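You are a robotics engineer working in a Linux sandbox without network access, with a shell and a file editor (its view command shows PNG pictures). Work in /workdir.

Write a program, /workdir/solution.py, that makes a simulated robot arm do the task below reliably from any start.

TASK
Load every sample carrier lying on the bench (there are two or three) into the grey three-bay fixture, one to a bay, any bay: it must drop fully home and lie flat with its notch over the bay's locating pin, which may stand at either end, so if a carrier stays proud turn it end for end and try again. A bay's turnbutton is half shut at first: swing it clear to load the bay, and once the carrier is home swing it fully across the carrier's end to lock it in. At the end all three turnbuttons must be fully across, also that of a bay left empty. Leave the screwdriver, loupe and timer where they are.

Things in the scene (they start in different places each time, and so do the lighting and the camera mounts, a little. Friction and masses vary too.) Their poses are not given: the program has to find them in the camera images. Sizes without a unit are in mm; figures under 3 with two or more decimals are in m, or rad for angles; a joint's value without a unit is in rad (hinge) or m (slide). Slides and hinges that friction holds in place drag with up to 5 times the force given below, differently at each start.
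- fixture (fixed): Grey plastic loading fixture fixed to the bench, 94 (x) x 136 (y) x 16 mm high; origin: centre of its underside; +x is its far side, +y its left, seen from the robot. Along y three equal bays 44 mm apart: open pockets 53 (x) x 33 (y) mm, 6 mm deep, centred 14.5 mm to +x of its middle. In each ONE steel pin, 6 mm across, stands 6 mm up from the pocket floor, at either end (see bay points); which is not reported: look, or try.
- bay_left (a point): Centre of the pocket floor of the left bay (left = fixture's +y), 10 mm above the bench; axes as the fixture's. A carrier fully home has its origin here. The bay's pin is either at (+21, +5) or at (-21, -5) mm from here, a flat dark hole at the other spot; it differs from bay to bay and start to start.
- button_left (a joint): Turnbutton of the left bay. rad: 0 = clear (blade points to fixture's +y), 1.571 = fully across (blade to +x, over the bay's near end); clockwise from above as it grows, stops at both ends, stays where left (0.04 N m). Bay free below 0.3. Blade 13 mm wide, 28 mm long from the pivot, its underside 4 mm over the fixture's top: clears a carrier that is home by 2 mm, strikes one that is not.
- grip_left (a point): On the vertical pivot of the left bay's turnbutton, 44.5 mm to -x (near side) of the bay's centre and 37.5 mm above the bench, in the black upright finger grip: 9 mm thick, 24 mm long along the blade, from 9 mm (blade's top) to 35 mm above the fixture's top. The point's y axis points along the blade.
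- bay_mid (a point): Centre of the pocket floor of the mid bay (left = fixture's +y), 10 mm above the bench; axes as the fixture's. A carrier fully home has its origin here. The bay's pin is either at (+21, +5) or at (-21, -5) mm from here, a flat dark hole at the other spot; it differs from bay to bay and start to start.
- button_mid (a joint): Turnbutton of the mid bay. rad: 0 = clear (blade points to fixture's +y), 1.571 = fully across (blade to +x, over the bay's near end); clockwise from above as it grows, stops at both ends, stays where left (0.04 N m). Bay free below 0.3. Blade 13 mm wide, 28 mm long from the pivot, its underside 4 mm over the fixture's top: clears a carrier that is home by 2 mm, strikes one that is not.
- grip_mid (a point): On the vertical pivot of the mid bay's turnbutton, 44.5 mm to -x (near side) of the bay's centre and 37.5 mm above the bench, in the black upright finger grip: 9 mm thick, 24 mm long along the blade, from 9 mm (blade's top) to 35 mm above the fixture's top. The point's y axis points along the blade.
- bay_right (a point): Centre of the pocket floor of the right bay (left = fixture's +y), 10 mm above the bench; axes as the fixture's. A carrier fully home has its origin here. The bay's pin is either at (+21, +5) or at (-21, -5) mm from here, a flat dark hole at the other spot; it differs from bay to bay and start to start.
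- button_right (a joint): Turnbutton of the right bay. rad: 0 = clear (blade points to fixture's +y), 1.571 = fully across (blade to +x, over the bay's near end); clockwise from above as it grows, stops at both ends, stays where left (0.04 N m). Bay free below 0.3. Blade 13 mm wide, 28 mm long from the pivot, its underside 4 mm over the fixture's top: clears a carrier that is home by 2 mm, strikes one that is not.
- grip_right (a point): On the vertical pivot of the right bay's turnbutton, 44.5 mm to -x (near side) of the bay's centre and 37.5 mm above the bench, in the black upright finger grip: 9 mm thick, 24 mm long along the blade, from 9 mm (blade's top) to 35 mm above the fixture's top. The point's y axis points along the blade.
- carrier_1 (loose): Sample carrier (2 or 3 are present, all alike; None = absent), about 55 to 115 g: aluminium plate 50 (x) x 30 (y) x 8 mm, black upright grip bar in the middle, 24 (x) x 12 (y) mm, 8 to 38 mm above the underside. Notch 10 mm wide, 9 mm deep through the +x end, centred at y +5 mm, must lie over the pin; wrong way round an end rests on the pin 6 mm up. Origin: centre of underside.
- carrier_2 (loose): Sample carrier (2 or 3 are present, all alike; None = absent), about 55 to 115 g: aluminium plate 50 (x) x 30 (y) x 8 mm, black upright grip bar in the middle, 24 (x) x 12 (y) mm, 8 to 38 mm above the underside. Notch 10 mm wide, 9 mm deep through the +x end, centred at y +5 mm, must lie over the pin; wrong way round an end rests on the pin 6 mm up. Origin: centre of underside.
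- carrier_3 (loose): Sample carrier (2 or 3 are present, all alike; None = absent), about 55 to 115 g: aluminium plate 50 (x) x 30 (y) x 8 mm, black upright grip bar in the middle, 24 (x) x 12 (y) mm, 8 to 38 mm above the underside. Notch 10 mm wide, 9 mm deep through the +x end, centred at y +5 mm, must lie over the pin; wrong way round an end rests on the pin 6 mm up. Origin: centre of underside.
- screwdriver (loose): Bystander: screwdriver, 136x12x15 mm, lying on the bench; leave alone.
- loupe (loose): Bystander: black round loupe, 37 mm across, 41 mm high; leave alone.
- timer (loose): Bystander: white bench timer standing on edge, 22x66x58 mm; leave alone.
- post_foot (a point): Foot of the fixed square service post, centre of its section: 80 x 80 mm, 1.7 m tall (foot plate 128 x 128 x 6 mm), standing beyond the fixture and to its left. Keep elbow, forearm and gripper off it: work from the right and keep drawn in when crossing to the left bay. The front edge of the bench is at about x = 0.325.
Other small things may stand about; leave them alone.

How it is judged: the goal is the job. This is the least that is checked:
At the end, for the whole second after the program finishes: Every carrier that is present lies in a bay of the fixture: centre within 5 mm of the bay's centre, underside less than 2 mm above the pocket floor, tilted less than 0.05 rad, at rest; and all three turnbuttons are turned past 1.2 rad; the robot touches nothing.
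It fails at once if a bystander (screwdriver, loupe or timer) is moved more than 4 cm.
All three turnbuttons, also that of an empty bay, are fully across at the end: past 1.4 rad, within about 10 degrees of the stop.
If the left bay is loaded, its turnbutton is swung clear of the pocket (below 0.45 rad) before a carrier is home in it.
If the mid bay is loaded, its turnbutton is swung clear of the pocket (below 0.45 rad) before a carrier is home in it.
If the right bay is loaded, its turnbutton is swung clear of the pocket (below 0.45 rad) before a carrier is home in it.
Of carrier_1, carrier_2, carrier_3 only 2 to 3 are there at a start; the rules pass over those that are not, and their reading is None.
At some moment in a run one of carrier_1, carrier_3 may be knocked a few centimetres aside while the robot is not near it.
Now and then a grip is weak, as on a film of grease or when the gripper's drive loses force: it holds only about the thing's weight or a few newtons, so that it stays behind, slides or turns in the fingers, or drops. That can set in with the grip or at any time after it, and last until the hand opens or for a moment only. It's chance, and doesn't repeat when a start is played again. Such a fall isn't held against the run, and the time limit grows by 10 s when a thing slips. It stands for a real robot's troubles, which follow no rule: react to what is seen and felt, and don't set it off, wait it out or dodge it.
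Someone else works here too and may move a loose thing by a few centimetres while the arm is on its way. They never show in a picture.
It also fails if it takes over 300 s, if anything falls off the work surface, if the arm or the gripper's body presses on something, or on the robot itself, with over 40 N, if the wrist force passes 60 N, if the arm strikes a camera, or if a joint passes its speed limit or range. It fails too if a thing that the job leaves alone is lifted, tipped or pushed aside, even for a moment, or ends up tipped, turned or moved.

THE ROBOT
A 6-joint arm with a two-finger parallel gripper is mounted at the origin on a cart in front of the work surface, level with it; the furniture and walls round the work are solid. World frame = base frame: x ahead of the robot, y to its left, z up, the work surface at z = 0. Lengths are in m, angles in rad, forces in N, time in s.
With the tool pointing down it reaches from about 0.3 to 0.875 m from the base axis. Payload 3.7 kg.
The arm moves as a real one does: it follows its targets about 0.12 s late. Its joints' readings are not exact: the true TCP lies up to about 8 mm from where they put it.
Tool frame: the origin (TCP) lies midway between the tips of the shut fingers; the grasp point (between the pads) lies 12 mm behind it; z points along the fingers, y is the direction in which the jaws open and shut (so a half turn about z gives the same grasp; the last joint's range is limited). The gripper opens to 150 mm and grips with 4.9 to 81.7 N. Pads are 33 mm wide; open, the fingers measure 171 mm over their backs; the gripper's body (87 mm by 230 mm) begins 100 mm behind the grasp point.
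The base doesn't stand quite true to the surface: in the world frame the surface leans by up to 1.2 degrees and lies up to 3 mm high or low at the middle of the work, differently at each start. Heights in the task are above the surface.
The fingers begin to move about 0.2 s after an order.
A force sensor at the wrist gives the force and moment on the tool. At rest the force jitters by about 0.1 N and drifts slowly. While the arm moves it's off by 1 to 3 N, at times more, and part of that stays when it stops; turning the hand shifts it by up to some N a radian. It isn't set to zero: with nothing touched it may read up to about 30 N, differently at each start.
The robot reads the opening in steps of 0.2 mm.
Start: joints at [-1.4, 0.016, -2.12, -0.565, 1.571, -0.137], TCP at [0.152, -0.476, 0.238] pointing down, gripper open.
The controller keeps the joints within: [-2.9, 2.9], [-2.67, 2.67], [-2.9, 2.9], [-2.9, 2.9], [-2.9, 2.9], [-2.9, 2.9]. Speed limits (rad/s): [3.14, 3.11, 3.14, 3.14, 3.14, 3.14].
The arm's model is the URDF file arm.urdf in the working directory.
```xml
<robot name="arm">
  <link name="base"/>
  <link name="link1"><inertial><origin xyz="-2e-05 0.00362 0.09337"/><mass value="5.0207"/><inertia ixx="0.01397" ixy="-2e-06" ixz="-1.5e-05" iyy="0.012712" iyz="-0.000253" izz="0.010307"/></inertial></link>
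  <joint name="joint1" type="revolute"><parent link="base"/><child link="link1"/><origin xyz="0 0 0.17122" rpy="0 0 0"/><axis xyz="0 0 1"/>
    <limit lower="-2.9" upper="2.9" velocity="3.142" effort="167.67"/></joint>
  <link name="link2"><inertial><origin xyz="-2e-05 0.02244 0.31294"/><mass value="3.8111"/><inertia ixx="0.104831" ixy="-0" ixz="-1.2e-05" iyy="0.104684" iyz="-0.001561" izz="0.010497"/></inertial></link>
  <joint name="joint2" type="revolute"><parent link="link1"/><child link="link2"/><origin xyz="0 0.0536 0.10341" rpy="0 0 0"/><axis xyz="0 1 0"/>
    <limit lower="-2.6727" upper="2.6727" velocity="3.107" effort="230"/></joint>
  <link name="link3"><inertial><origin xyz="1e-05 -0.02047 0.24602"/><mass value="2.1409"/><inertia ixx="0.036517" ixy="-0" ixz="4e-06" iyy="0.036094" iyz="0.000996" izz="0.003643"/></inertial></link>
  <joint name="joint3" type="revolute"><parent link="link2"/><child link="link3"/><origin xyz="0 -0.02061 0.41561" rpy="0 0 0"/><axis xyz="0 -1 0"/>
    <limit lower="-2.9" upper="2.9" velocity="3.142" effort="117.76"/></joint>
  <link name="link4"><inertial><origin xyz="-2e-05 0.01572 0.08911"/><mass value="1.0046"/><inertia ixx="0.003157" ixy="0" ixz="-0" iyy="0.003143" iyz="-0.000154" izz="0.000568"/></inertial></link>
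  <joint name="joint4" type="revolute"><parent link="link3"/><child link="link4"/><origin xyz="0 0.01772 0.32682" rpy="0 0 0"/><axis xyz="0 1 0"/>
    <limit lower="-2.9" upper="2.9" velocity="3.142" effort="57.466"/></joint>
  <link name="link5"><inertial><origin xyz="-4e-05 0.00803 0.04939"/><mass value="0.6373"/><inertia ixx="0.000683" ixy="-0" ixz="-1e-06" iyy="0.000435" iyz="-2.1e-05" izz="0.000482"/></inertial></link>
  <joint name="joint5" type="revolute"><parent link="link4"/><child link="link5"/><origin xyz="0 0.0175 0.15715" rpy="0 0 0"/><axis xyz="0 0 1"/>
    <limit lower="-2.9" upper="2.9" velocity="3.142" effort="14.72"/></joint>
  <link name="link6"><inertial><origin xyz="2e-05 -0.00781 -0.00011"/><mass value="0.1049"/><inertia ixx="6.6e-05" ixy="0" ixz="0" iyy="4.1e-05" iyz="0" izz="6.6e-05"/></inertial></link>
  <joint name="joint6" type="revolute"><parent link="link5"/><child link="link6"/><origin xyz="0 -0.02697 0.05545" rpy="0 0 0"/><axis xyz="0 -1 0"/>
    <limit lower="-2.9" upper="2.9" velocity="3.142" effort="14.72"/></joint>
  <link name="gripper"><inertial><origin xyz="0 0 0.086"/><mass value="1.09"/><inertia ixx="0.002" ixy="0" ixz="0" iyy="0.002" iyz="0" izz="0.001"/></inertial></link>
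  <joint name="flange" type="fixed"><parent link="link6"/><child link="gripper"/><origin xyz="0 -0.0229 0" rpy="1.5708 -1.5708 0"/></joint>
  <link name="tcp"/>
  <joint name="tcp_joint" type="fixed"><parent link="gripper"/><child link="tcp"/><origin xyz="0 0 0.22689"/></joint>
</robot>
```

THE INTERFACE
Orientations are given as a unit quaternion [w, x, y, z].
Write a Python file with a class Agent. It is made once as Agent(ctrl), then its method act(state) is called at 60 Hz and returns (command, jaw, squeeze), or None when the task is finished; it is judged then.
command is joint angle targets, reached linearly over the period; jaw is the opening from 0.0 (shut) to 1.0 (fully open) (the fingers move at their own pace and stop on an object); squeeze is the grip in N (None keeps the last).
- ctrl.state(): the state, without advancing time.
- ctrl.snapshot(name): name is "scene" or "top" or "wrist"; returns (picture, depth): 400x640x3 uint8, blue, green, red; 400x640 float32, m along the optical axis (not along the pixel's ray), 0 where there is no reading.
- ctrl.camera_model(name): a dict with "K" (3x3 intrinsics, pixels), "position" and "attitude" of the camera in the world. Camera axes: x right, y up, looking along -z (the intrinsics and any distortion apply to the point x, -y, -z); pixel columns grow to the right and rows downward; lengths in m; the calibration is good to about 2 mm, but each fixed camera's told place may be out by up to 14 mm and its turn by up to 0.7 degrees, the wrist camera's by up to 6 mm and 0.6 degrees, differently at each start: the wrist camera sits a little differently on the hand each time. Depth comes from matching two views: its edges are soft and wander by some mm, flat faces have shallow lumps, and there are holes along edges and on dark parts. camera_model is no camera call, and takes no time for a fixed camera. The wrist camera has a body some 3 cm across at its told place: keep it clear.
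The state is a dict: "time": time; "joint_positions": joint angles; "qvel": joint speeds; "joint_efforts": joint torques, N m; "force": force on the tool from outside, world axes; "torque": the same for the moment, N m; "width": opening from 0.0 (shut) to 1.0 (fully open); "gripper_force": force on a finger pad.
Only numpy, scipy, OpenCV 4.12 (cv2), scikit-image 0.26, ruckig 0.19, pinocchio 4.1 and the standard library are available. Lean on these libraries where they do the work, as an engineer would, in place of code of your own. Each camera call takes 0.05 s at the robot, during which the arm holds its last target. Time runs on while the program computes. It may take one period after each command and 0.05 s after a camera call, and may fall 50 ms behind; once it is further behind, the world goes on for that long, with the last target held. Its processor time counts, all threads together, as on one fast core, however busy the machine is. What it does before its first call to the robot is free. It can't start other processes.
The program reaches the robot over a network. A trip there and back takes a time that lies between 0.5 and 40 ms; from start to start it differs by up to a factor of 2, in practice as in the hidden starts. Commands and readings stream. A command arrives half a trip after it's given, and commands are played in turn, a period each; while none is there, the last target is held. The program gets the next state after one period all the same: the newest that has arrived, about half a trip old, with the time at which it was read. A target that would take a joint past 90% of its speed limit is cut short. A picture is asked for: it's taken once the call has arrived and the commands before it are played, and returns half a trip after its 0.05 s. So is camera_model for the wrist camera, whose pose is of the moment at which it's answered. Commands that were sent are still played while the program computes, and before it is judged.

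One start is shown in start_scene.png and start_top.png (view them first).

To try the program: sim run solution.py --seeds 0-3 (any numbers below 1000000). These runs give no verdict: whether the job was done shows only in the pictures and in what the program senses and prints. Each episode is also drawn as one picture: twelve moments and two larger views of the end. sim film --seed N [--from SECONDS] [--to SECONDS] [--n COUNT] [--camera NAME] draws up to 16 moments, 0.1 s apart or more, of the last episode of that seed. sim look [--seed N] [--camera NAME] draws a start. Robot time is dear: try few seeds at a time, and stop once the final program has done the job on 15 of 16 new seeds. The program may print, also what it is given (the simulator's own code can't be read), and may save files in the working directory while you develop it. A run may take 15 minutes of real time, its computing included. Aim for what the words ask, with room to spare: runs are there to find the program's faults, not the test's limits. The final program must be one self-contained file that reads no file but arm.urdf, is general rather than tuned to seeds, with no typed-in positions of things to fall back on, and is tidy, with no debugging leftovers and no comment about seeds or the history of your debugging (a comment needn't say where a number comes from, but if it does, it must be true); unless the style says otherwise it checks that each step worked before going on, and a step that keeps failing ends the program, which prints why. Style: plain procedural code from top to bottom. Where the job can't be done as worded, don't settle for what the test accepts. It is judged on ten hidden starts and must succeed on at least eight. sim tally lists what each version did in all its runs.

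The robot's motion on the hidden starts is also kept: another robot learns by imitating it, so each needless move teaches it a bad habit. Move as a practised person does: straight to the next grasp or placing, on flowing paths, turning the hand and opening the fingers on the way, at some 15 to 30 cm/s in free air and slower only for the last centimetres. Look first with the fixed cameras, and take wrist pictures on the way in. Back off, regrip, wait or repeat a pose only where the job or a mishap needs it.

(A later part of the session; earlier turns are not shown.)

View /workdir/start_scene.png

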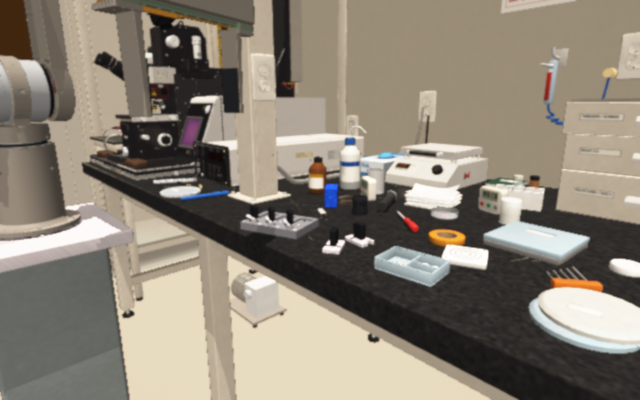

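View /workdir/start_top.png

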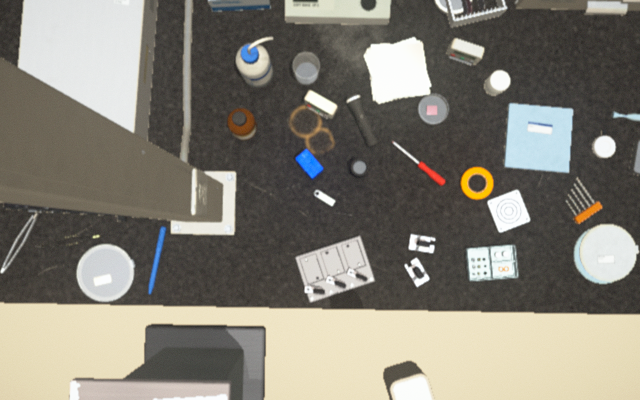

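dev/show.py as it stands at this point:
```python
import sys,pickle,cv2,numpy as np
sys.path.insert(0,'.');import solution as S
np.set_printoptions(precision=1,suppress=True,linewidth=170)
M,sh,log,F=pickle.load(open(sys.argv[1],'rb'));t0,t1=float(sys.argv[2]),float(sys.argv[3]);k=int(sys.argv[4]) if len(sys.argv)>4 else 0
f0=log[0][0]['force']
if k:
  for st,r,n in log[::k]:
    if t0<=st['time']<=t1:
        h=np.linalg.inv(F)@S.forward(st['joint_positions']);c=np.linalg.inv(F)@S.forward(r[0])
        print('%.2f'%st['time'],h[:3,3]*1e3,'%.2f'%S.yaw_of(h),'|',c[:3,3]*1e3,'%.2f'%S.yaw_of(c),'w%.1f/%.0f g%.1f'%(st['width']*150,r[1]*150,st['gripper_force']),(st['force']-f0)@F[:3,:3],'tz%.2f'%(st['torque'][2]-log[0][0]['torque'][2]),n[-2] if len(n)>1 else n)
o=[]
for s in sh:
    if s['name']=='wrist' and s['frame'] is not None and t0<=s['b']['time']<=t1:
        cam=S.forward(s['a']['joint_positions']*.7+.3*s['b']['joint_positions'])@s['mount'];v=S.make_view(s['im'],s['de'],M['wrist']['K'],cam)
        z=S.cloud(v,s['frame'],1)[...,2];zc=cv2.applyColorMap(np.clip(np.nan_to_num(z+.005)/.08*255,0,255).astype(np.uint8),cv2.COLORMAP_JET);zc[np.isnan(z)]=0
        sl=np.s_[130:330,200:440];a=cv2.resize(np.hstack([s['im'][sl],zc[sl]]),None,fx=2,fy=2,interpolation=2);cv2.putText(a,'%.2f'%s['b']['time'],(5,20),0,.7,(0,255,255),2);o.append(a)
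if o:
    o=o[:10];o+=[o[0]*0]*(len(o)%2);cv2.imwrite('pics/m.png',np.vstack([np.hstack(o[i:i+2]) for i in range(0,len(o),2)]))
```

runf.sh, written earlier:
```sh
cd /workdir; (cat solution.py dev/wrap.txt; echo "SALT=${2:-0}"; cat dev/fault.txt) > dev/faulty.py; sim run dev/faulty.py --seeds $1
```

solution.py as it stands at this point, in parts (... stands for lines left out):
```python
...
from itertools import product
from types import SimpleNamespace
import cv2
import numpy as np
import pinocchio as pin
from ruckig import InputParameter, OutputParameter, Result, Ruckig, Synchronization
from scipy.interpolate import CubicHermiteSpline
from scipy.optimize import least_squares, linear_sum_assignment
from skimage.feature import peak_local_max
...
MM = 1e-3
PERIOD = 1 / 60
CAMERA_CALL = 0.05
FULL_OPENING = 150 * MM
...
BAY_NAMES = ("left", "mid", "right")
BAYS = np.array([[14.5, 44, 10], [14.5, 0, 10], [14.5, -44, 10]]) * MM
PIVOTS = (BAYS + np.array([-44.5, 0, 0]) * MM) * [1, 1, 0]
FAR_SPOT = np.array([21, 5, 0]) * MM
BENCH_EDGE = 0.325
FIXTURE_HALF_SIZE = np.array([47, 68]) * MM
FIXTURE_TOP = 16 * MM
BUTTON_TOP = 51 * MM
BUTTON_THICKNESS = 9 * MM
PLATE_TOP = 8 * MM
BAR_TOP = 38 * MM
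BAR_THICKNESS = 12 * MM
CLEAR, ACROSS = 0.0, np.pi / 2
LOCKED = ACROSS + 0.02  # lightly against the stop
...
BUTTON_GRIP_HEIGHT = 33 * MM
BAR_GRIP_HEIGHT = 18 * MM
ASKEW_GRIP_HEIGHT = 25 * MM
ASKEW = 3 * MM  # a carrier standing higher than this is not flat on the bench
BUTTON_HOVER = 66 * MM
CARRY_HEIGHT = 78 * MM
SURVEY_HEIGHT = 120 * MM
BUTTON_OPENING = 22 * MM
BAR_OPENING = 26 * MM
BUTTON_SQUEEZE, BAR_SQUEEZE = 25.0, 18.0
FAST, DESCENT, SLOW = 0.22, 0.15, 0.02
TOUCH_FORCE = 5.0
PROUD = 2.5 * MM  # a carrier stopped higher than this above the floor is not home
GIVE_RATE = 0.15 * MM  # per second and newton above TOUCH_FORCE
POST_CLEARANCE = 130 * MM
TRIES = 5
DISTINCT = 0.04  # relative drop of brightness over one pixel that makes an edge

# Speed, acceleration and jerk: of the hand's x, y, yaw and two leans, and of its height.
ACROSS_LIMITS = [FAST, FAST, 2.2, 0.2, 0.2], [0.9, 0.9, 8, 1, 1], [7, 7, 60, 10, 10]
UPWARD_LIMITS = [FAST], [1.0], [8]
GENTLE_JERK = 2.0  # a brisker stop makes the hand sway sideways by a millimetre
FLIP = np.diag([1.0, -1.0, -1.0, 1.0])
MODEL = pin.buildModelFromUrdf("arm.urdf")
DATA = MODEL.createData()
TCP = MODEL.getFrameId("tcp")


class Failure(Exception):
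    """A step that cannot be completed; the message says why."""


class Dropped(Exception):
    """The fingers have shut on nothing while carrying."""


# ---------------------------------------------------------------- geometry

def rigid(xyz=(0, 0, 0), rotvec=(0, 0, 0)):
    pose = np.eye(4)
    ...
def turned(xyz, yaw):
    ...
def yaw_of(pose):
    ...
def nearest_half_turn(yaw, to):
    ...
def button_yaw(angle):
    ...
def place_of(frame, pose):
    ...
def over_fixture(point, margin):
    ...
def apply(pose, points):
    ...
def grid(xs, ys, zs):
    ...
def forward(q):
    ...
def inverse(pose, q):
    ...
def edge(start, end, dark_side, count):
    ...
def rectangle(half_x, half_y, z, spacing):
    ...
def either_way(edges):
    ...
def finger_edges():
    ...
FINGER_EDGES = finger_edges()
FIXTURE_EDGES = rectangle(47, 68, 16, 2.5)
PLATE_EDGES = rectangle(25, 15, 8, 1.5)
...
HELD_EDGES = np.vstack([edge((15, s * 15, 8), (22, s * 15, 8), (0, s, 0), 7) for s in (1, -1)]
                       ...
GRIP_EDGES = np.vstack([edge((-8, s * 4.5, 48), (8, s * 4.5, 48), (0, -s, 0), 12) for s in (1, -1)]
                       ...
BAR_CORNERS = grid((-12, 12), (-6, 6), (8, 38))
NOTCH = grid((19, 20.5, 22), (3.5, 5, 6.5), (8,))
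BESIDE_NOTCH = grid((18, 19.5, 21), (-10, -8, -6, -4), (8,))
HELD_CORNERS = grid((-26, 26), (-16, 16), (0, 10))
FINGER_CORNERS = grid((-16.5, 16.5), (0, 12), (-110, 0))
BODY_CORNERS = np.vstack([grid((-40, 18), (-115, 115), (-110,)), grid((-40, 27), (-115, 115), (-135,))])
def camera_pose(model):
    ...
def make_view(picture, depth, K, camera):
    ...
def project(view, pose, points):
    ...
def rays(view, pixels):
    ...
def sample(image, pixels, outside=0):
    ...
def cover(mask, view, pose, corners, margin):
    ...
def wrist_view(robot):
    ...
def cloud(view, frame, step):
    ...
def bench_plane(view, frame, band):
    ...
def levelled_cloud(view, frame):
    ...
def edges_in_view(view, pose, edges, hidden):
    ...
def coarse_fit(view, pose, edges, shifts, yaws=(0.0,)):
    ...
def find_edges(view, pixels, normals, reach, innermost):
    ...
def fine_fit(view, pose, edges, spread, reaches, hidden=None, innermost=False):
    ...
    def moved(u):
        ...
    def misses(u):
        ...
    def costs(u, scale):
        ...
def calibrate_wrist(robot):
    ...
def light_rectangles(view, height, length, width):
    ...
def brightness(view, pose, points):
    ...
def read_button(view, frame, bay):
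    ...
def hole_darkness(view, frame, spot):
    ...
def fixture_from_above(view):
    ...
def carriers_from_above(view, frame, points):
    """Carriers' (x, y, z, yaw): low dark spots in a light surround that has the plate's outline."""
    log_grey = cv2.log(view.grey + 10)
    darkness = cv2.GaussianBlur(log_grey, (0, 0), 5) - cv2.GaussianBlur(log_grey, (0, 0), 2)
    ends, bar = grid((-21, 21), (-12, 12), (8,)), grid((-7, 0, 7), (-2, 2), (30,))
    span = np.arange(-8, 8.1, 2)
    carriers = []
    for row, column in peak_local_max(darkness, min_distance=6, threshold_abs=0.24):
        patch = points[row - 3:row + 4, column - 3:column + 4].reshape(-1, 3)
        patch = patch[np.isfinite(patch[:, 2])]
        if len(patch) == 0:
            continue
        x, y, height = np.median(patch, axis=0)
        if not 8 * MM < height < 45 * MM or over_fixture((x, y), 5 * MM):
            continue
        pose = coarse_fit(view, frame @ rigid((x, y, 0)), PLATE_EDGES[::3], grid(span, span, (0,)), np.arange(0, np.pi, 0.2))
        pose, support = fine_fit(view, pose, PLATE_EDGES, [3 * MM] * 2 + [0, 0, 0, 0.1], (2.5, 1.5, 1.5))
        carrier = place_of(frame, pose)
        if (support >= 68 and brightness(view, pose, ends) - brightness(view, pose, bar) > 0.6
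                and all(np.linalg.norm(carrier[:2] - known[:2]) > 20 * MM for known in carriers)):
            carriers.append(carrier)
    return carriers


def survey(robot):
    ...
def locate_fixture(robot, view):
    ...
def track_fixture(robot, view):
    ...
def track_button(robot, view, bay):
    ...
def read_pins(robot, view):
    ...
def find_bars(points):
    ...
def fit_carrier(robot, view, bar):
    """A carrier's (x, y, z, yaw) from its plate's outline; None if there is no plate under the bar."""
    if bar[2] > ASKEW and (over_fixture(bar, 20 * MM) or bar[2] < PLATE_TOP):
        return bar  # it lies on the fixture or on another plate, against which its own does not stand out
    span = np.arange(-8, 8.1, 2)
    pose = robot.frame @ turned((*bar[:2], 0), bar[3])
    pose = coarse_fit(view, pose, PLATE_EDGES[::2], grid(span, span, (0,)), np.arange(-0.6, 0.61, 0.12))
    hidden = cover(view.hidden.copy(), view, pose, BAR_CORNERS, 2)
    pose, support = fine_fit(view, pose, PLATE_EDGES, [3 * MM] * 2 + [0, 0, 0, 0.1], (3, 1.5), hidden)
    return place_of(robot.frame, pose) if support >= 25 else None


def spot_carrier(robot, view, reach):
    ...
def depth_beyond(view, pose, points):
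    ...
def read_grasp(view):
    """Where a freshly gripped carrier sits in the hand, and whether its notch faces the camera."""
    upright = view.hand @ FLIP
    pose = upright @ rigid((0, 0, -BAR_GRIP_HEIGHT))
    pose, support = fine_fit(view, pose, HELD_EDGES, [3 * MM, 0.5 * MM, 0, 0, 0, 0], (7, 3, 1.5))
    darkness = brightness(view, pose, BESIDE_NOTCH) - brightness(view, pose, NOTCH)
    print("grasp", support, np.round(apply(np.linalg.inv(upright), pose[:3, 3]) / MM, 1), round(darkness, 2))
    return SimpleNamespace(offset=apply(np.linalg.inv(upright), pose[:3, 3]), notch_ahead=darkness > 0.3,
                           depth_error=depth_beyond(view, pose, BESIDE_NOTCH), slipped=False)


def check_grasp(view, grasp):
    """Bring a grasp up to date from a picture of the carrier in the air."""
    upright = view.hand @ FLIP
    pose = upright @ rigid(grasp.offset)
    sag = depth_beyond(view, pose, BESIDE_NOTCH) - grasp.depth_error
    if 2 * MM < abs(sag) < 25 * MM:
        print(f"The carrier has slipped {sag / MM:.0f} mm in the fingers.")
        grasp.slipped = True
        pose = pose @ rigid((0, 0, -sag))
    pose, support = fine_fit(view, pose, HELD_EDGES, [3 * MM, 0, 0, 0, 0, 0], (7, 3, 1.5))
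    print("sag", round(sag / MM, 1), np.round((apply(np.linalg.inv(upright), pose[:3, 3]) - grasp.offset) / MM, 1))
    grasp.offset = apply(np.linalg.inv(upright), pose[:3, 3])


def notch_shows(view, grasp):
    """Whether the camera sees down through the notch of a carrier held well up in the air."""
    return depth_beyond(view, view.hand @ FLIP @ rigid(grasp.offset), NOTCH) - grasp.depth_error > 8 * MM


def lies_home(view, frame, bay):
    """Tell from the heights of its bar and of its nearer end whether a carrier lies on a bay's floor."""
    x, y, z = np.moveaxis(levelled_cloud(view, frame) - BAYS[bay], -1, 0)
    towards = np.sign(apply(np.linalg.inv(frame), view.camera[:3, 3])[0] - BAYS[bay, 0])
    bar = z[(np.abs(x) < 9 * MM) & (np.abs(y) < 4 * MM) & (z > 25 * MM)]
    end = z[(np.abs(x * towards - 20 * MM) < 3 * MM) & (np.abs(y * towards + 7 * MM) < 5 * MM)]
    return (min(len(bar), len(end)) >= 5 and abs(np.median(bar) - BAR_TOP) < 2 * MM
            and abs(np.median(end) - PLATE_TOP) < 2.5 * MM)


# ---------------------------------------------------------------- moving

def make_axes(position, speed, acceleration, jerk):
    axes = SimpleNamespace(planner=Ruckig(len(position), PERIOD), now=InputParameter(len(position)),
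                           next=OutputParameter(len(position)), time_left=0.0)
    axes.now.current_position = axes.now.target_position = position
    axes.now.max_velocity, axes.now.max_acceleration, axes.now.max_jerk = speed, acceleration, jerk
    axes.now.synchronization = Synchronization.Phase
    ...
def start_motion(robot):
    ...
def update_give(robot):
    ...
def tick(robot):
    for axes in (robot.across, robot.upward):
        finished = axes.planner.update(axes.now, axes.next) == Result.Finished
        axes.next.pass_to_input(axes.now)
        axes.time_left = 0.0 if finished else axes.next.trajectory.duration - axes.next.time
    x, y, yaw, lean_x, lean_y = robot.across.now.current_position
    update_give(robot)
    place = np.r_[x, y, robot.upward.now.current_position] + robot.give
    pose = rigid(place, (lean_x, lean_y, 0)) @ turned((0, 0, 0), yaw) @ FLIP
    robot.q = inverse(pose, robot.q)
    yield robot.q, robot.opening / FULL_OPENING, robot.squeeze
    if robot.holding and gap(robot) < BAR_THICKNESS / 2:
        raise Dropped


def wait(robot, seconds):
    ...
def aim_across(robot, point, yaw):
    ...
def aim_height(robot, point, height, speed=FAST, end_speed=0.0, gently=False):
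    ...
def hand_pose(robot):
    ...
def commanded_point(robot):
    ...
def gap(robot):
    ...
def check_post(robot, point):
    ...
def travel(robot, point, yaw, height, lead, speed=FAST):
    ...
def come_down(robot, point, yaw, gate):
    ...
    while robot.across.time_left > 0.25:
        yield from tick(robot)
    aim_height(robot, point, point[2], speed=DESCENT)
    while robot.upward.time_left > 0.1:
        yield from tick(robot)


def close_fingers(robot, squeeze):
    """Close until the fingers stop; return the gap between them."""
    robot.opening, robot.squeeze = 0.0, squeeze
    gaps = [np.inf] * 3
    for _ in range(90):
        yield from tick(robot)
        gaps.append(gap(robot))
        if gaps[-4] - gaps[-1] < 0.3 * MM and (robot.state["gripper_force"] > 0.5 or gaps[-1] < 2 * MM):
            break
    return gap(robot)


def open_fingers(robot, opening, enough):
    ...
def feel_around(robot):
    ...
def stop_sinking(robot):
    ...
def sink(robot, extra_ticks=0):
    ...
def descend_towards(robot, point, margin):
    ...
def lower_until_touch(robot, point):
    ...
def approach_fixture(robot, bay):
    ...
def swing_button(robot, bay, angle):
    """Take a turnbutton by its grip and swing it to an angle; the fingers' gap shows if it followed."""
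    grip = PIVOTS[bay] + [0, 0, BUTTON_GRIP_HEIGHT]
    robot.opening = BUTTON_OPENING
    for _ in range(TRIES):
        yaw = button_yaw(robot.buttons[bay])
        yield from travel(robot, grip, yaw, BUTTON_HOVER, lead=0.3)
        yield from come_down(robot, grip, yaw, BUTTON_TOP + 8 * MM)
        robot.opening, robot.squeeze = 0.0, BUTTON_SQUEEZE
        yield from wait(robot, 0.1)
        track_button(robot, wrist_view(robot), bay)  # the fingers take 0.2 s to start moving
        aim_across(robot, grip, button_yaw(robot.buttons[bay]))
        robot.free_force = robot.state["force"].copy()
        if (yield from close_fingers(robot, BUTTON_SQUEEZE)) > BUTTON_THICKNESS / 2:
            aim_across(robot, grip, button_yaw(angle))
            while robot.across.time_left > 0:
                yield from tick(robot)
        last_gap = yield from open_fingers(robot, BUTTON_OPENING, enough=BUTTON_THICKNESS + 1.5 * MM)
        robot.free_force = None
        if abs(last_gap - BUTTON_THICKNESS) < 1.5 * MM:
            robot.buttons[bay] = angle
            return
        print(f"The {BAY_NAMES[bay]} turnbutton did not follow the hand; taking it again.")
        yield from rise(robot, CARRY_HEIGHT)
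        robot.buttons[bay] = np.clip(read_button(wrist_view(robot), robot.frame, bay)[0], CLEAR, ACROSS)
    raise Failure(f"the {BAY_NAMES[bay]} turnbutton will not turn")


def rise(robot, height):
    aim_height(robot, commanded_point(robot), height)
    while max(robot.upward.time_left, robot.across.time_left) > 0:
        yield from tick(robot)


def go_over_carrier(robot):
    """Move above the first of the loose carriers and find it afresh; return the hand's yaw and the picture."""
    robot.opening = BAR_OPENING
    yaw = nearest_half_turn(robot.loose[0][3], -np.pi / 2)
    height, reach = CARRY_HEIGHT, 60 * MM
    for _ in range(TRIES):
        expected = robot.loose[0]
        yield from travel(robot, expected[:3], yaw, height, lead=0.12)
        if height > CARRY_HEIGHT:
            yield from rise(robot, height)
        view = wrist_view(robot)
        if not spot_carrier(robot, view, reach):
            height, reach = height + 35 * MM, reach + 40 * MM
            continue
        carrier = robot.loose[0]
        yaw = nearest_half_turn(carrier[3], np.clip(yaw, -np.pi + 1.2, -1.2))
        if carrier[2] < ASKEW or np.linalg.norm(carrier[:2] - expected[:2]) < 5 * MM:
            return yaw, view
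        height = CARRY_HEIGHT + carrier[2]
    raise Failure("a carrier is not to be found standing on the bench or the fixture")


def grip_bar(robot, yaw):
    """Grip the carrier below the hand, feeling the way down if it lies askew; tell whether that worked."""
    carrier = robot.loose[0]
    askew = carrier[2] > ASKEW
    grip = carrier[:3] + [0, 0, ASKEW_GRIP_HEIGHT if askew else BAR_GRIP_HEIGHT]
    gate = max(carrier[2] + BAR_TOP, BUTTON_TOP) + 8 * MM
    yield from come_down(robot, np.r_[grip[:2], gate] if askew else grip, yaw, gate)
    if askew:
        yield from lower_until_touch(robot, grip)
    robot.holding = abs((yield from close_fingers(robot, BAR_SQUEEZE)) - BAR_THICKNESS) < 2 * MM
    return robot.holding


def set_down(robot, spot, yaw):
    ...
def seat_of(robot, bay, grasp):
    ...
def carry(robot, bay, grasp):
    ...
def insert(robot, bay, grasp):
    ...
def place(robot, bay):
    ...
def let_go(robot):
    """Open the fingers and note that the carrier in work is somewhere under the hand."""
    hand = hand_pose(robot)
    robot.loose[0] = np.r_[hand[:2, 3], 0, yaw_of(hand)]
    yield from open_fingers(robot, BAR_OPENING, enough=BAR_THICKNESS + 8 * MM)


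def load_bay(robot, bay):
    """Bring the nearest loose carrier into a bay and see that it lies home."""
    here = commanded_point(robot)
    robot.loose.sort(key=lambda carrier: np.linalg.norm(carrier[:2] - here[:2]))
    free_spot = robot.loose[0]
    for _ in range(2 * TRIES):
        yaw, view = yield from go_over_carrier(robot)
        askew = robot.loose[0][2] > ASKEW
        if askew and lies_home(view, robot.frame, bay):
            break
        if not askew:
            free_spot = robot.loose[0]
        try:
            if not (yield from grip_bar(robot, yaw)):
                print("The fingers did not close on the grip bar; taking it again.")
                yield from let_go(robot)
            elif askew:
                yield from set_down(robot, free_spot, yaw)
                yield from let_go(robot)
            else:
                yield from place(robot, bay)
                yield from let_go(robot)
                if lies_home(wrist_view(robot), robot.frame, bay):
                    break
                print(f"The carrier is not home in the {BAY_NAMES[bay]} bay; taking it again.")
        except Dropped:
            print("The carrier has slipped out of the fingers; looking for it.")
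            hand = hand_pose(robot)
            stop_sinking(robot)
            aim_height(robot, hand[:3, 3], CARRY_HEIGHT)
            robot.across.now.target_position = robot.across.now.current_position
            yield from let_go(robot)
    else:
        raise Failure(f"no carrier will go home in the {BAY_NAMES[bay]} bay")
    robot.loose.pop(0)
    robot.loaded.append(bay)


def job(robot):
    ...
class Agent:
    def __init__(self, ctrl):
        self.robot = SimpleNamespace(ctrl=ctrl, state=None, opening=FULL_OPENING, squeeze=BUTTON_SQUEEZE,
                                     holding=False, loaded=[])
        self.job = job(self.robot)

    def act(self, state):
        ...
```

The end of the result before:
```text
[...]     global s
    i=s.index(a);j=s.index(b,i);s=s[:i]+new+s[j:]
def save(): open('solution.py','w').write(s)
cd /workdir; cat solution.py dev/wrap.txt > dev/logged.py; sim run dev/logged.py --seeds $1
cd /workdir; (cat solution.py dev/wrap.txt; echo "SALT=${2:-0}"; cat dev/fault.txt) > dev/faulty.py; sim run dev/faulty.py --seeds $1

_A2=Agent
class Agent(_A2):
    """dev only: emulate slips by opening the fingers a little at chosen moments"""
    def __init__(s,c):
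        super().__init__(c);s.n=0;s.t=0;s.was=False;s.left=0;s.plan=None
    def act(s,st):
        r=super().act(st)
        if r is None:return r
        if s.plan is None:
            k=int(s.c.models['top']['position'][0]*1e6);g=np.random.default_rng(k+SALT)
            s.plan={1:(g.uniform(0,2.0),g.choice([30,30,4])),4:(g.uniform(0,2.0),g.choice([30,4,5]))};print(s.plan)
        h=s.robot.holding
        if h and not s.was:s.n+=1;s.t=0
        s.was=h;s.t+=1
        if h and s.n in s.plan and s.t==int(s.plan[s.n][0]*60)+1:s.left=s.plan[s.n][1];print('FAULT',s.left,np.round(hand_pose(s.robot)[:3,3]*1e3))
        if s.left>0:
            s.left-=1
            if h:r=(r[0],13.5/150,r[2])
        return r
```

```bash
cd /workdir && sed -n 658,698p solution.py; cat dev/wrap.txt; cat dev/home.py; sim tally; ls data | head -100 | tr '\n' ' '
```

```text


def commanded_point(robot):
    world = np.r_[robot.across.now.current_position[:2], robot.upward.now.current_position]
    return apply(np.linalg.inv(robot.frame), world)


def gap(robot):
    return robot.state["width"] * FULL_OPENING


def check_post(robot, point):
    """Refuse a point if the arm, reaching out to it from the base, would come near the post."""
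    reach = apply(robot.frame, point)[:2]
    nearest = np.clip(robot.post @ reach / (reach @ reach), 0, 1)[:, None] * reach
    if np.any(np.linalg.norm(robot.post - nearest, axis=1) < POST_CLEARANCE):
        raise Failure("the next move would bring the arm too near the post")


def travel(robot, point, yaw, height, lead, speed=FAST):
    """Rise, and swing over to a point once nearly up; return `lead` seconds before arriving."""
    check_post(robot, point)
    aim_height(robot, point, height, speed)
    while commanded_point(robot)[2] < min(height - 16 * MM, 54 * MM):
        yield from tick(robot)
    aim_across(robot, point, yaw)
    while robot.across.time_left > lead:
        yield from tick(robot)


def come_down(robot, point, yaw, gate):
    """Bring the open fingers down to a point, passing the gate height only when lined up."""
    aim_across(robot, point, yaw)
    aim_height(robot, point, gate)
    while robot.across.time_left > 0.25:
        yield from tick(robot)
    aim_height(robot, point, point[2], speed=DESCENT)
    while robot.upward.time_left > 0.1:
        yield from tick(robot)



import pickle as _pk, traceback as _tb, builtins as _b
_now=[0]
def print(*a): _b.print('%.2f'%_now[0],*a)
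_Agent=Agent
class _Ctrl:
    def __init__(s,c): s.c=c;s.shots=[];s.models={}
    def state(s): return s.c.state()
    def camera_model(s,n): s.models[n]=s.c.camera_model(n);return s.models[n]
    def snapshot(s,n):
        a=s.c.state();p=s.c.snapshot(n);r=s.robot
        s.shots.append(dict(name=n,a=a,b=s.c.state(),im=p[0],de=p[1],frame=getattr(r,'frame',None),mount=getattr(r,'mount',None),loaded=list(r.loaded),loose=[c.copy() for c in getattr(r,'loose',[])]));return p
class Agent(_Agent):
    def __init__(s,c):
        s.c=_Ctrl(c);super().__init__(s.c);s.c.robot=s.robot;s.log=[]
    def act(s,st):
        _now[0]=st['time']
        try: r=super().act(st)
        except Exception: _b.print(_tb.format_exc());r=None
        if r is None:
            n='data/r_%d.pk'%int(s.c.models['top']['position'][0]*1e6);print(n)
            _pk.dump((s.c.models,s.c.shots,s.log,getattr(s.robot,'frame',None)),open('/workdir/'+n,'wb'))
        else:
            g=s.job;names=[]
            while g is not None and hasattr(g,'gi_code'): names.append(g.gi_code.co_name);g=g.gi_yieldfrom
            s.log.append((st,r,names))
        return r
exec(open('dev/v3.py').read().split('for f in sorted(glob')[0])
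for f in sorted(glob.glob('data/r_*')):
    M,sh,log,F=pickle.load(open(f,'rb'));sh=[s for s in sh if s['name']=='wrist'][1:];r=NS(ctrl=c,mount=sh[0]['mount'],wrist_K=M['wrist']['K'])
    for s in sh:
        c.use(s);v=S.wrist_view(r);fr=s['frame'];h=np.linalg.inv(fr)@v.hand;bay=int(round(1-h[1,3]/.044))
        if not(0<=bay<3 and abs(h[0,3]-.0145)<.015 and s['b']['width']>.12):continue
        x,y,z=np.moveaxis(S.levelled_cloud(v,fr)-S.BAYS[bay],-1,0)*1e3
        tw=np.sign(S.apply(np.linalg.inv(fr),v.camera[:3,3])[0]-S.BAYS[bay,0])
        bar=(abs(x)<22)&(abs(y)<20)&(z>33);end=(abs(x*tw-20)<3)&(abs(y)<13)
        if bar.sum()<3:continue
        p,n=S.fine_fit(v,fr@S.turned(S.BAYS[bay],0 if tw>0 else np.pi),np.vstack([S.edge((-8,q*6,35),(8,q*6,35),(0,-q,0),10) for q in(1,-1)]+[S.HELD_EDGES[-10:]]),[2e-3,2e-3,0,0,0,.03],(6,3,1.5))
        print(f[7:-3],'%.1f'%s['b']['time'],'z%.0f'%(h[2,3]*1e3),bar.sum(),end.sum(),np.array([x[bar].mean()*tw,y[bar].mean(),np.median(z[bar])-38,np.percentile(z[end],85)-8]),n,(S.place_of(fr,p)[:2]-S.BAYS[bay,:2])*1e3,S.lies_home(v,fr,bay))
version 1, dev/cap0.py: 2 runs, on seeds 0-1; peak wrist force 0 N, highest fall 0 mm, largest shift of a thing to be left alone 0 mm
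version 2, dev/cap1.py: 6 runs, on seeds 0-5; peak wrist force 2 N, highest fall 0 mm, largest shift of a thing to be left alone 0 mm
version 3, dev/logged.py: 2 runs, on seeds 0-1; peak wrist force 59 N, highest fall 0 mm, largest shift of a thing to be left alone 0 mm
version 4, dev/logged.py: 4 runs, on seeds 0-3; peak wrist force 31 N, highest fall 0 mm, largest shift of a thing to be left alone 0 mm
version 5, dev/logged.py: 8 runs, on seeds 4-11; peak wrist force 25 N, highest fall 0 mm, largest shift of a thing to be left alone 0 mm
version 6, dev/logged.py: 8 runs, on seeds 12-19; peak wrist force 23 N, highest fall 0 mm, largest shift of a thing to be left alone 0 mm
version 7, dev/cap2.py: 40 runs, on seeds 19-58; peak wrist force 0 N, highest fall 0 mm, largest shift of a thing to be left alone 0 mm
version 8, dev/faulty.py: 4 runs, on seeds 19-22; peak wrist force 41 N, highest fall 30 mm, largest shift of a thing to be left alone 0 mm
The program as it stands hasn't run.
ba.pk c0_0_1005.pk c0_1_1003.pk c1_44142.pk c1_44268.pk c1_44977.pk c1_47200.pk c1_48115.pk c1_48394.pk fing.pk r_435446.pk r_455849.pk r_474149.pk r_489555.pk s_407138.pk s_412716.pk s_418021.pk s_426187.pk s_426313.pk s_433131.pk s_433826.pk s_434170.pk s_435446.pk s_435671.pk s_436951.pk s_438141.pk s_439493.pk s_439852.pk s_441872.pk s_443430.pk s_447492.pk s_448855.pk s_454016.pk s_455103.pk s_455779.pk s_455849.pk s_459045.pk s_459961.pk s_460948.pk s_463127.pk s_464536.pk s_465407.pk s_465459.pk s_466292.pk s_466791.pk s_467619.pk s_467966.pk s_470480.pk s_474149.pk s_479276.pk s_479418.pk s_487782.pk s_488928.pk s_489555.pk
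```

```bash
cd /workdir && cat > dev/e9.py <<'EOF'
exec(open('dev/ed.py').read())
import re
block('def lies_home','# ---------------------------------------------------------------- moving','''def lies_home(view, frame, bay):
    """Tell from its bar's place and height, and its nearer end's height, whether a carrier lies on a bay's floor."""
    x, y, z = np.moveaxis(levelled_cloud(view, frame) - BAYS[bay], -1, 0)
    towards = np.sign(apply(np.linalg.inv(frame), view.camera[:3, 3])[0] - BAYS[bay, 0])
    bar = (np.abs(x) < 22 * MM) & (np.abs(y) < 20 * MM) & (z > BAR_TOP - 5 * MM)
    end = (np.abs(x * towards - 20 * MM) < 3 * MM) & (np.abs(y) < 13 * MM)
    if min(bar.sum(), end.sum()) < 5:
        return False
    errors = x[bar].mean(), y[bar].mean(), np.median(z[bar]) - BAR_TOP, np.percentile(z[end], 85) - PLATE_TOP
    return np.all(np.abs(errors) < HOME_TOLERANCES)


''')
rep('BUTTON_SQUEEZE, BAR_SQUEEZE = 25.0, 18.0\n','SEARCH_OPENING = 70 * MM\nGAP_TOLERANCE = 2 * MM\nSQUEEZE = 25.0\n')
rep('GIVE_RATE = ','HOME_TOLERANCES = np.array([4, 3, 1.3, 2]) * MM  # the bar along and across the bay, its height, the end\'s height\nGIVE_RATE = ')
rep('robot.opening / FULL_OPENING, robot.squeeze','robot.opening / FULL_OPENING, SQUEEZE')
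rep('gap(robot) < BAR_THICKNESS / 2:','gap(robot) < BAR_THICKNESS - GAP_TOLERANCE:')
rep('def close_fingers(robot, squeeze):','def close_fingers(robot):')
rep('robot.opening, robot.squeeze = 0.0, squeeze','robot.opening = 0.0')
rep('robot.opening, robot.squeeze = 0.0, BUTTON_SQUEEZE','robot.opening = 0.0')
rep('close_fingers(robot, BUTTON_SQUEEZE)','close_fingers(robot)')
rep('close_fingers(robot, BAR_SQUEEZE)) - BAR_THICKNESS) < 2 * MM','close_fingers(robot)) - BAR_THICKNESS) < GAP_TOLERANCE')
rep('''opening=FULL_OPENING, squeeze=BUTTON_SQUEEZE,
                                     holding''','opening=FULL_OPENING, holding')
rep('''    if 2 * MM < abs(sag) < 25 * MM:
''','''    if 25 * MM < sag < np.inf:
        raise Dropped
    if 2 * MM < abs(sag) < 25 * MM:
''')
rep('"""The fingers have shut on nothing while carrying."""','"""The carrier has left the fingers."""')
for k in ('track','button','grasp','sag','proud'):
    s,n=re.subn(r'\n +print\("%s", .*'%k,'',s);assert n==1
rep('''    pose, support = fine_fit(view, pose, HELD_EDGES, [3 * MM, 0.5 * MM, 0, 0, 0, 0], (7, 3, 1.5))''','''    pose = fine_fit(view, pose, HELD_EDGES, [3 * MM, 0.5 * MM, 0, 0, 0, 0], (7, 3, 1.5))[0]''')
rep('''    pose, support = fine_fit(view, pose, HELD_EDGES, [3 * MM, 0, 0, 0, 0, 0], (7, 3, 1.5))''','''    pose = fine_fit(view, pose, HELD_EDGES, [3 * MM, 0, 0, 0, 0, 0], (7, 3, 1.5))[0]''')
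rep('''    while robot.across.time_left > 0.25:
''','''    while robot.across.time_left > 0.25 or gap(robot) > robot.opening + 10 * MM:
''')
rep('def go_over_carrier(robot):','def go_over_carrier(robot, height):')
rep('    height, reach = CARRY_HEIGHT, 60 * MM\n','    reach = 60 * MM\n')
rep('''        if height > CARRY_HEIGHT:
''','''        if height > CARRY_HEIGHT:  # searching: spread the fingers so that they hide nothing
            yield from open_fingers(robot, SEARCH_OPENING, enough=SEARCH_OPENING - 5 * MM)
''')
rep('''    carrier = robot.loose[0]
    askew = carrier[2] > ASKEW
''','''    robot.opening = BAR_OPENING
    carrier = robot.loose[0]
    askew = carrier[2] > ASKEW
''')
rep('''    free_spot = robot.loose[0]
    for _ in range(2 * TRIES):
        yaw, view = yield from go_over_carrier(robot)
''','''    free_spot, dropped = robot.loose[0], False
    for _ in range(2 * TRIES):
        yaw, view = yield from go_over_carrier(robot, SURVEY_HEIGHT if dropped else CARRY_HEIGHT)
        dropped = False
''')
rep('''            hand = hand_pose(robot)
            stop_sinking(robot)
            aim_height(robot, hand[:3, 3], CARRY_HEIGHT)
''','''            dropped = True
            stop_sinking(robot)
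            aim_height(robot, hand_pose(robot)[:3, 3], SURVEY_HEIGHT)
''')
rep('''        pose = coarse_fit(view, frame @ rigid((x, y, 0)), PLATE_EDGES[::3], grid(span, span, (0,)), np.arange(0, np.pi, 0.2))
''','''        pose = coarse_fit(view, frame @ rigid((x, y, 0)), PLATE_EDGES[::3], shifts, np.arange(0, np.pi, 0.2))
''')
rep('''    span = np.arange(-8, 8.1, 2)
    carriers = []
''','''    shifts = grid(range(-8, 9, 2), range(-8, 9, 2), (0,))
    carriers = []
''')
save()
EOF
python dev/e9.py && awk 'length>120{print FILENAME": "FNR": "length}' solution.py
cat >> dev/wrap.txt <<'EOF'
_lh=lies_home
def lies_home(view,frame,bay):
    r=_lh(view,frame,bay)
    x,y,z=np.moveaxis(levelled_cloud(view,frame)-BAYS[bay],-1,0)*1e3 if not r or VERB else (None,)*3
    if x is not None:
        tw=np.sign(apply(np.linalg.inv(frame),view.camera[:3,3])[0]-BAYS[bay,0])
        bar=(abs(x)<22)&(abs(y)<20)&(z>33);end=(abs(x*tw-20)<3)&(abs(y)<13)
        if min(bar.sum(),end.sum())>0:print('home',r,bar.sum(),end.sum(),np.round([x[bar].mean()*tw,y[bar].mean(),np.median(z[bar])-38,np.percentile(z[end],85)-8],1))
    return r
VERB=True
EOF
grep -n "STOP\|squeeze" solution.py; rm -f data/r_*; bash dev/runf.sh 22-25 2>&1 | cut -c1-220
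```

```text
seed 22: ran (38.24 s, 0.58 s of it while the program computed)
  peaks (forces smoothed over 0.04 s; joint_speed as a share of its limit): {'wrist_N': 35.73, 'joint_speed': 0.74}
  printed:
    0.00 {1: (1.7528342388069893, np.int64(30)), 4: (1.7782616153084103, np.int64(4))}
    13.12 FAULT 30 [16. 43. 75.]
    13.50 The carrier has slipped 19 mm in the fingers.
    13.89 home False 180 122 [ 1.8 -6.6  2.2  3. ]
    13.89 The carrier is not home in the left bay; taking it again.
    14.24 home True 201 115 [-1.2 -2.3  0.   0.4]
    19.91 home True 194 135 [ 1.3 -0.3 -0.5  0.2]
    26.17 home True 236 142 [ 0.7 -0.4 -0.3  0.6]
    36.88 Done: 3 carriers are home and all turnbuttons are across.
    36.88 data/r_474149.pk
seed 23: ran (18.01 s, 0.7 s of it while the program computed)
  peaks (forces smoothed over 0.04 s; joint_speed as a share of its limit): {'wrist_N': 19.44, 'joint_speed': 0.68}; upsets: ['carrier_1 was moved 27 mm at 1.3 s']
  printed:
    0.00 {1: (0.7548957748640797, np.int64(30)), 4: (1.8107023693563395, np.int64(5))}
    12.28 FAULT 30 [ -31. -106.   80.]
    12.87 The carrier has slipped out of the fingers; looking for it.
    16.52 Stopped: a carrier is not to be found standing on the bench or the fixture.
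    16.52 data/r_438141.pk
seed 24: ran (33.39 s, 0.65 s of it while the program computed)
  peaks (forces smoothed over 0.04 s; joint_speed as a share of its limit): {'wrist_N': 19.29, 'joint_speed': 0.73}; upsets: ['carrier_2 was moved 35 mm at 2.1 s']
  printed:
    0.00 {1: (0.7191215264250934, np.int64(4)), 4: (1.5313419284963852, np.int64(30))}
    12.29 FAULT 4 [  29. -166.   84.]
    12.62 The carrier has slipped out of the fingers; looking for it.
    18.69 home True 227 137 [ 1.8 -0.1 -0.2  0.7]
    24.61 home True 256 129 [ 2.   0.  -0.4  0.7]
    32.03 Done: 2 carriers are home and all turnbuttons are across.
    32.03 data/r_443430.pk
seed 25: ran (51.63 s, 0.56 s of it while the program computed)
  peaks (forces smoothed over 0.04 s; joint_speed as a share of its limit): {'wrist_N': 21.45, 'joint_speed': 0.71}
  printed:
    0.00 {1: (1.76773601111072, np.int64(30)), 4: (1.5891789559671834, np.int64(5))}
    13.54 FAULT 30 [16. -1. 71.]
    13.89 The carrier has slipped 12 mm in the fingers.
    14.57 home False 248 143 [ 0.  -4.8  2.3  2.7]
    14.57 The carrier is not home in the mid bay; taking it again.
    15.82 home False 182 96 [-0.1 -5.7  2.1  2.5]
    26.36 home True 255 134 [ 0.6 -1.7 -0.2  0.7]
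    30.84 FAULT 5 [ 30. -70.  80.]
    31.19 The carrier has slipped out of the fingers; looking for it.
    32.84 home False 187 102 [-1.   1.8  1.9  3.2]
    42.82 home True 268 142 [ 0.5 -1.8 -0.4  0.6]
    50.23 Done: 2 carriers are home and all turnbuttons are across.
    50.23 data/r_466292.pk
seed 22 drawn, picture: /workdir/pics/film_78_22.png
seed 23 drawn, picture: /workdir/pics/film_78_23.png
seed 24 drawn, picture: /workdir/pics/film_78_24.png
seed 25 drawn, picture: /workdir/pics/film_78_25.png
4 run
```

View /workdir/pics/film_78_22.png

View /workdir/pics/film_78_23.png

```bash
cd /workdir && export OMP_NUM_THREADS=1 OPENBLAS_NUM_THREADS=1; python dev/show.py data/r_474149.pk 12.9 15 0.1 | cut -c1-170; cp pics/m.png pics/m22.png; python dev/show.py data/r_438141.pk 12 17 0.5 | cut -c1-170
```

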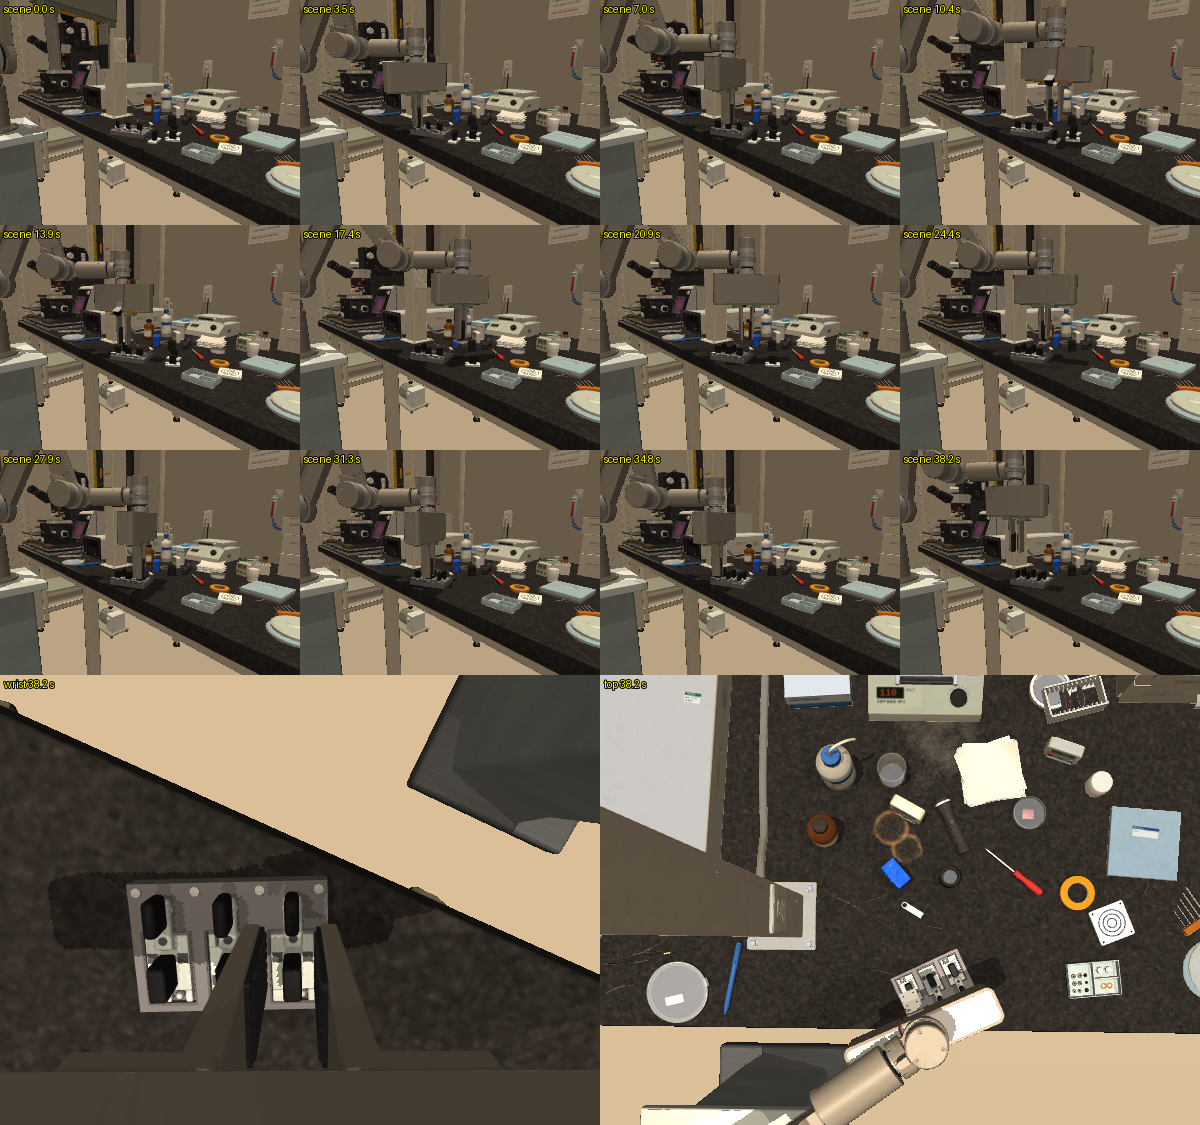

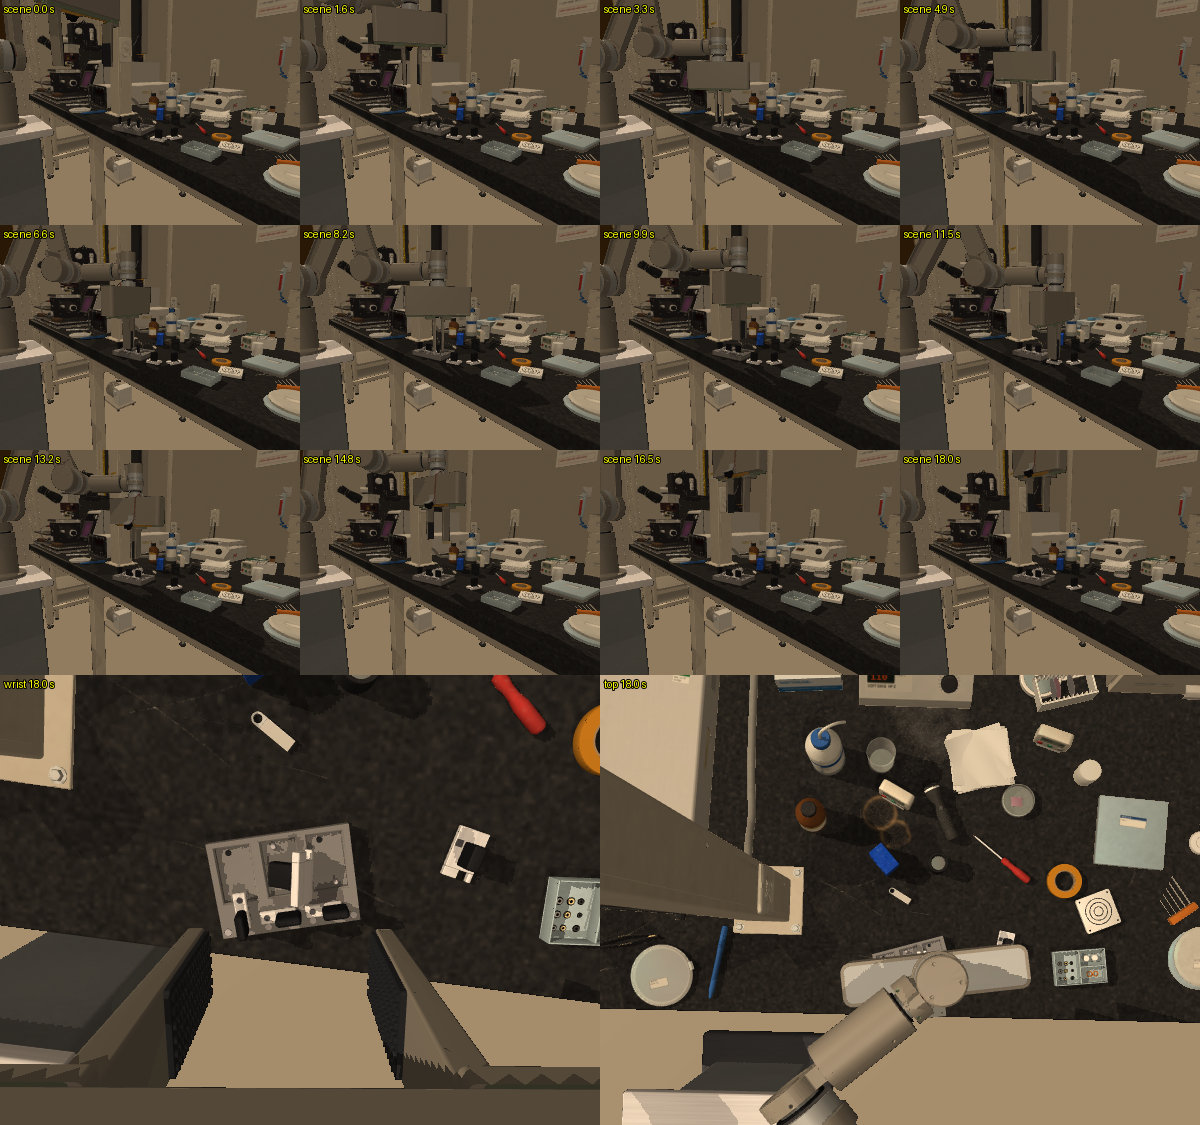

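```text
Traceback (most recent call last):
  File "/workdir/dev/show.py", line 4, in <module>
    M,sh,log,F=pickle.load(open(sys.argv[1],'rb'));t0,t1=float(sys.argv[2]),float(sys.argv[3]);k=int(sys.argv[4]) if len(sys.argv)>4 else 0
                                                                                                 ~~~^^^^^^^^^^^^^
ValueError: invalid literal for int() with base 10: '0.1'
Traceback (most recent call last):
  File "/workdir/dev/show.py", line 4, in <module>
    M,sh,log,F=pickle.load(open(sys.argv[1],'rb'));t0,t1=float(sys.argv[2]),float(sys.argv[3]);k=int(sys.argv[4]) if len(sys.argv)>4 else 0
                                                                                                 ~~~^^^^^^^^^^^^^
ValueError: invalid literal for int() with base 10: '0.5'
```

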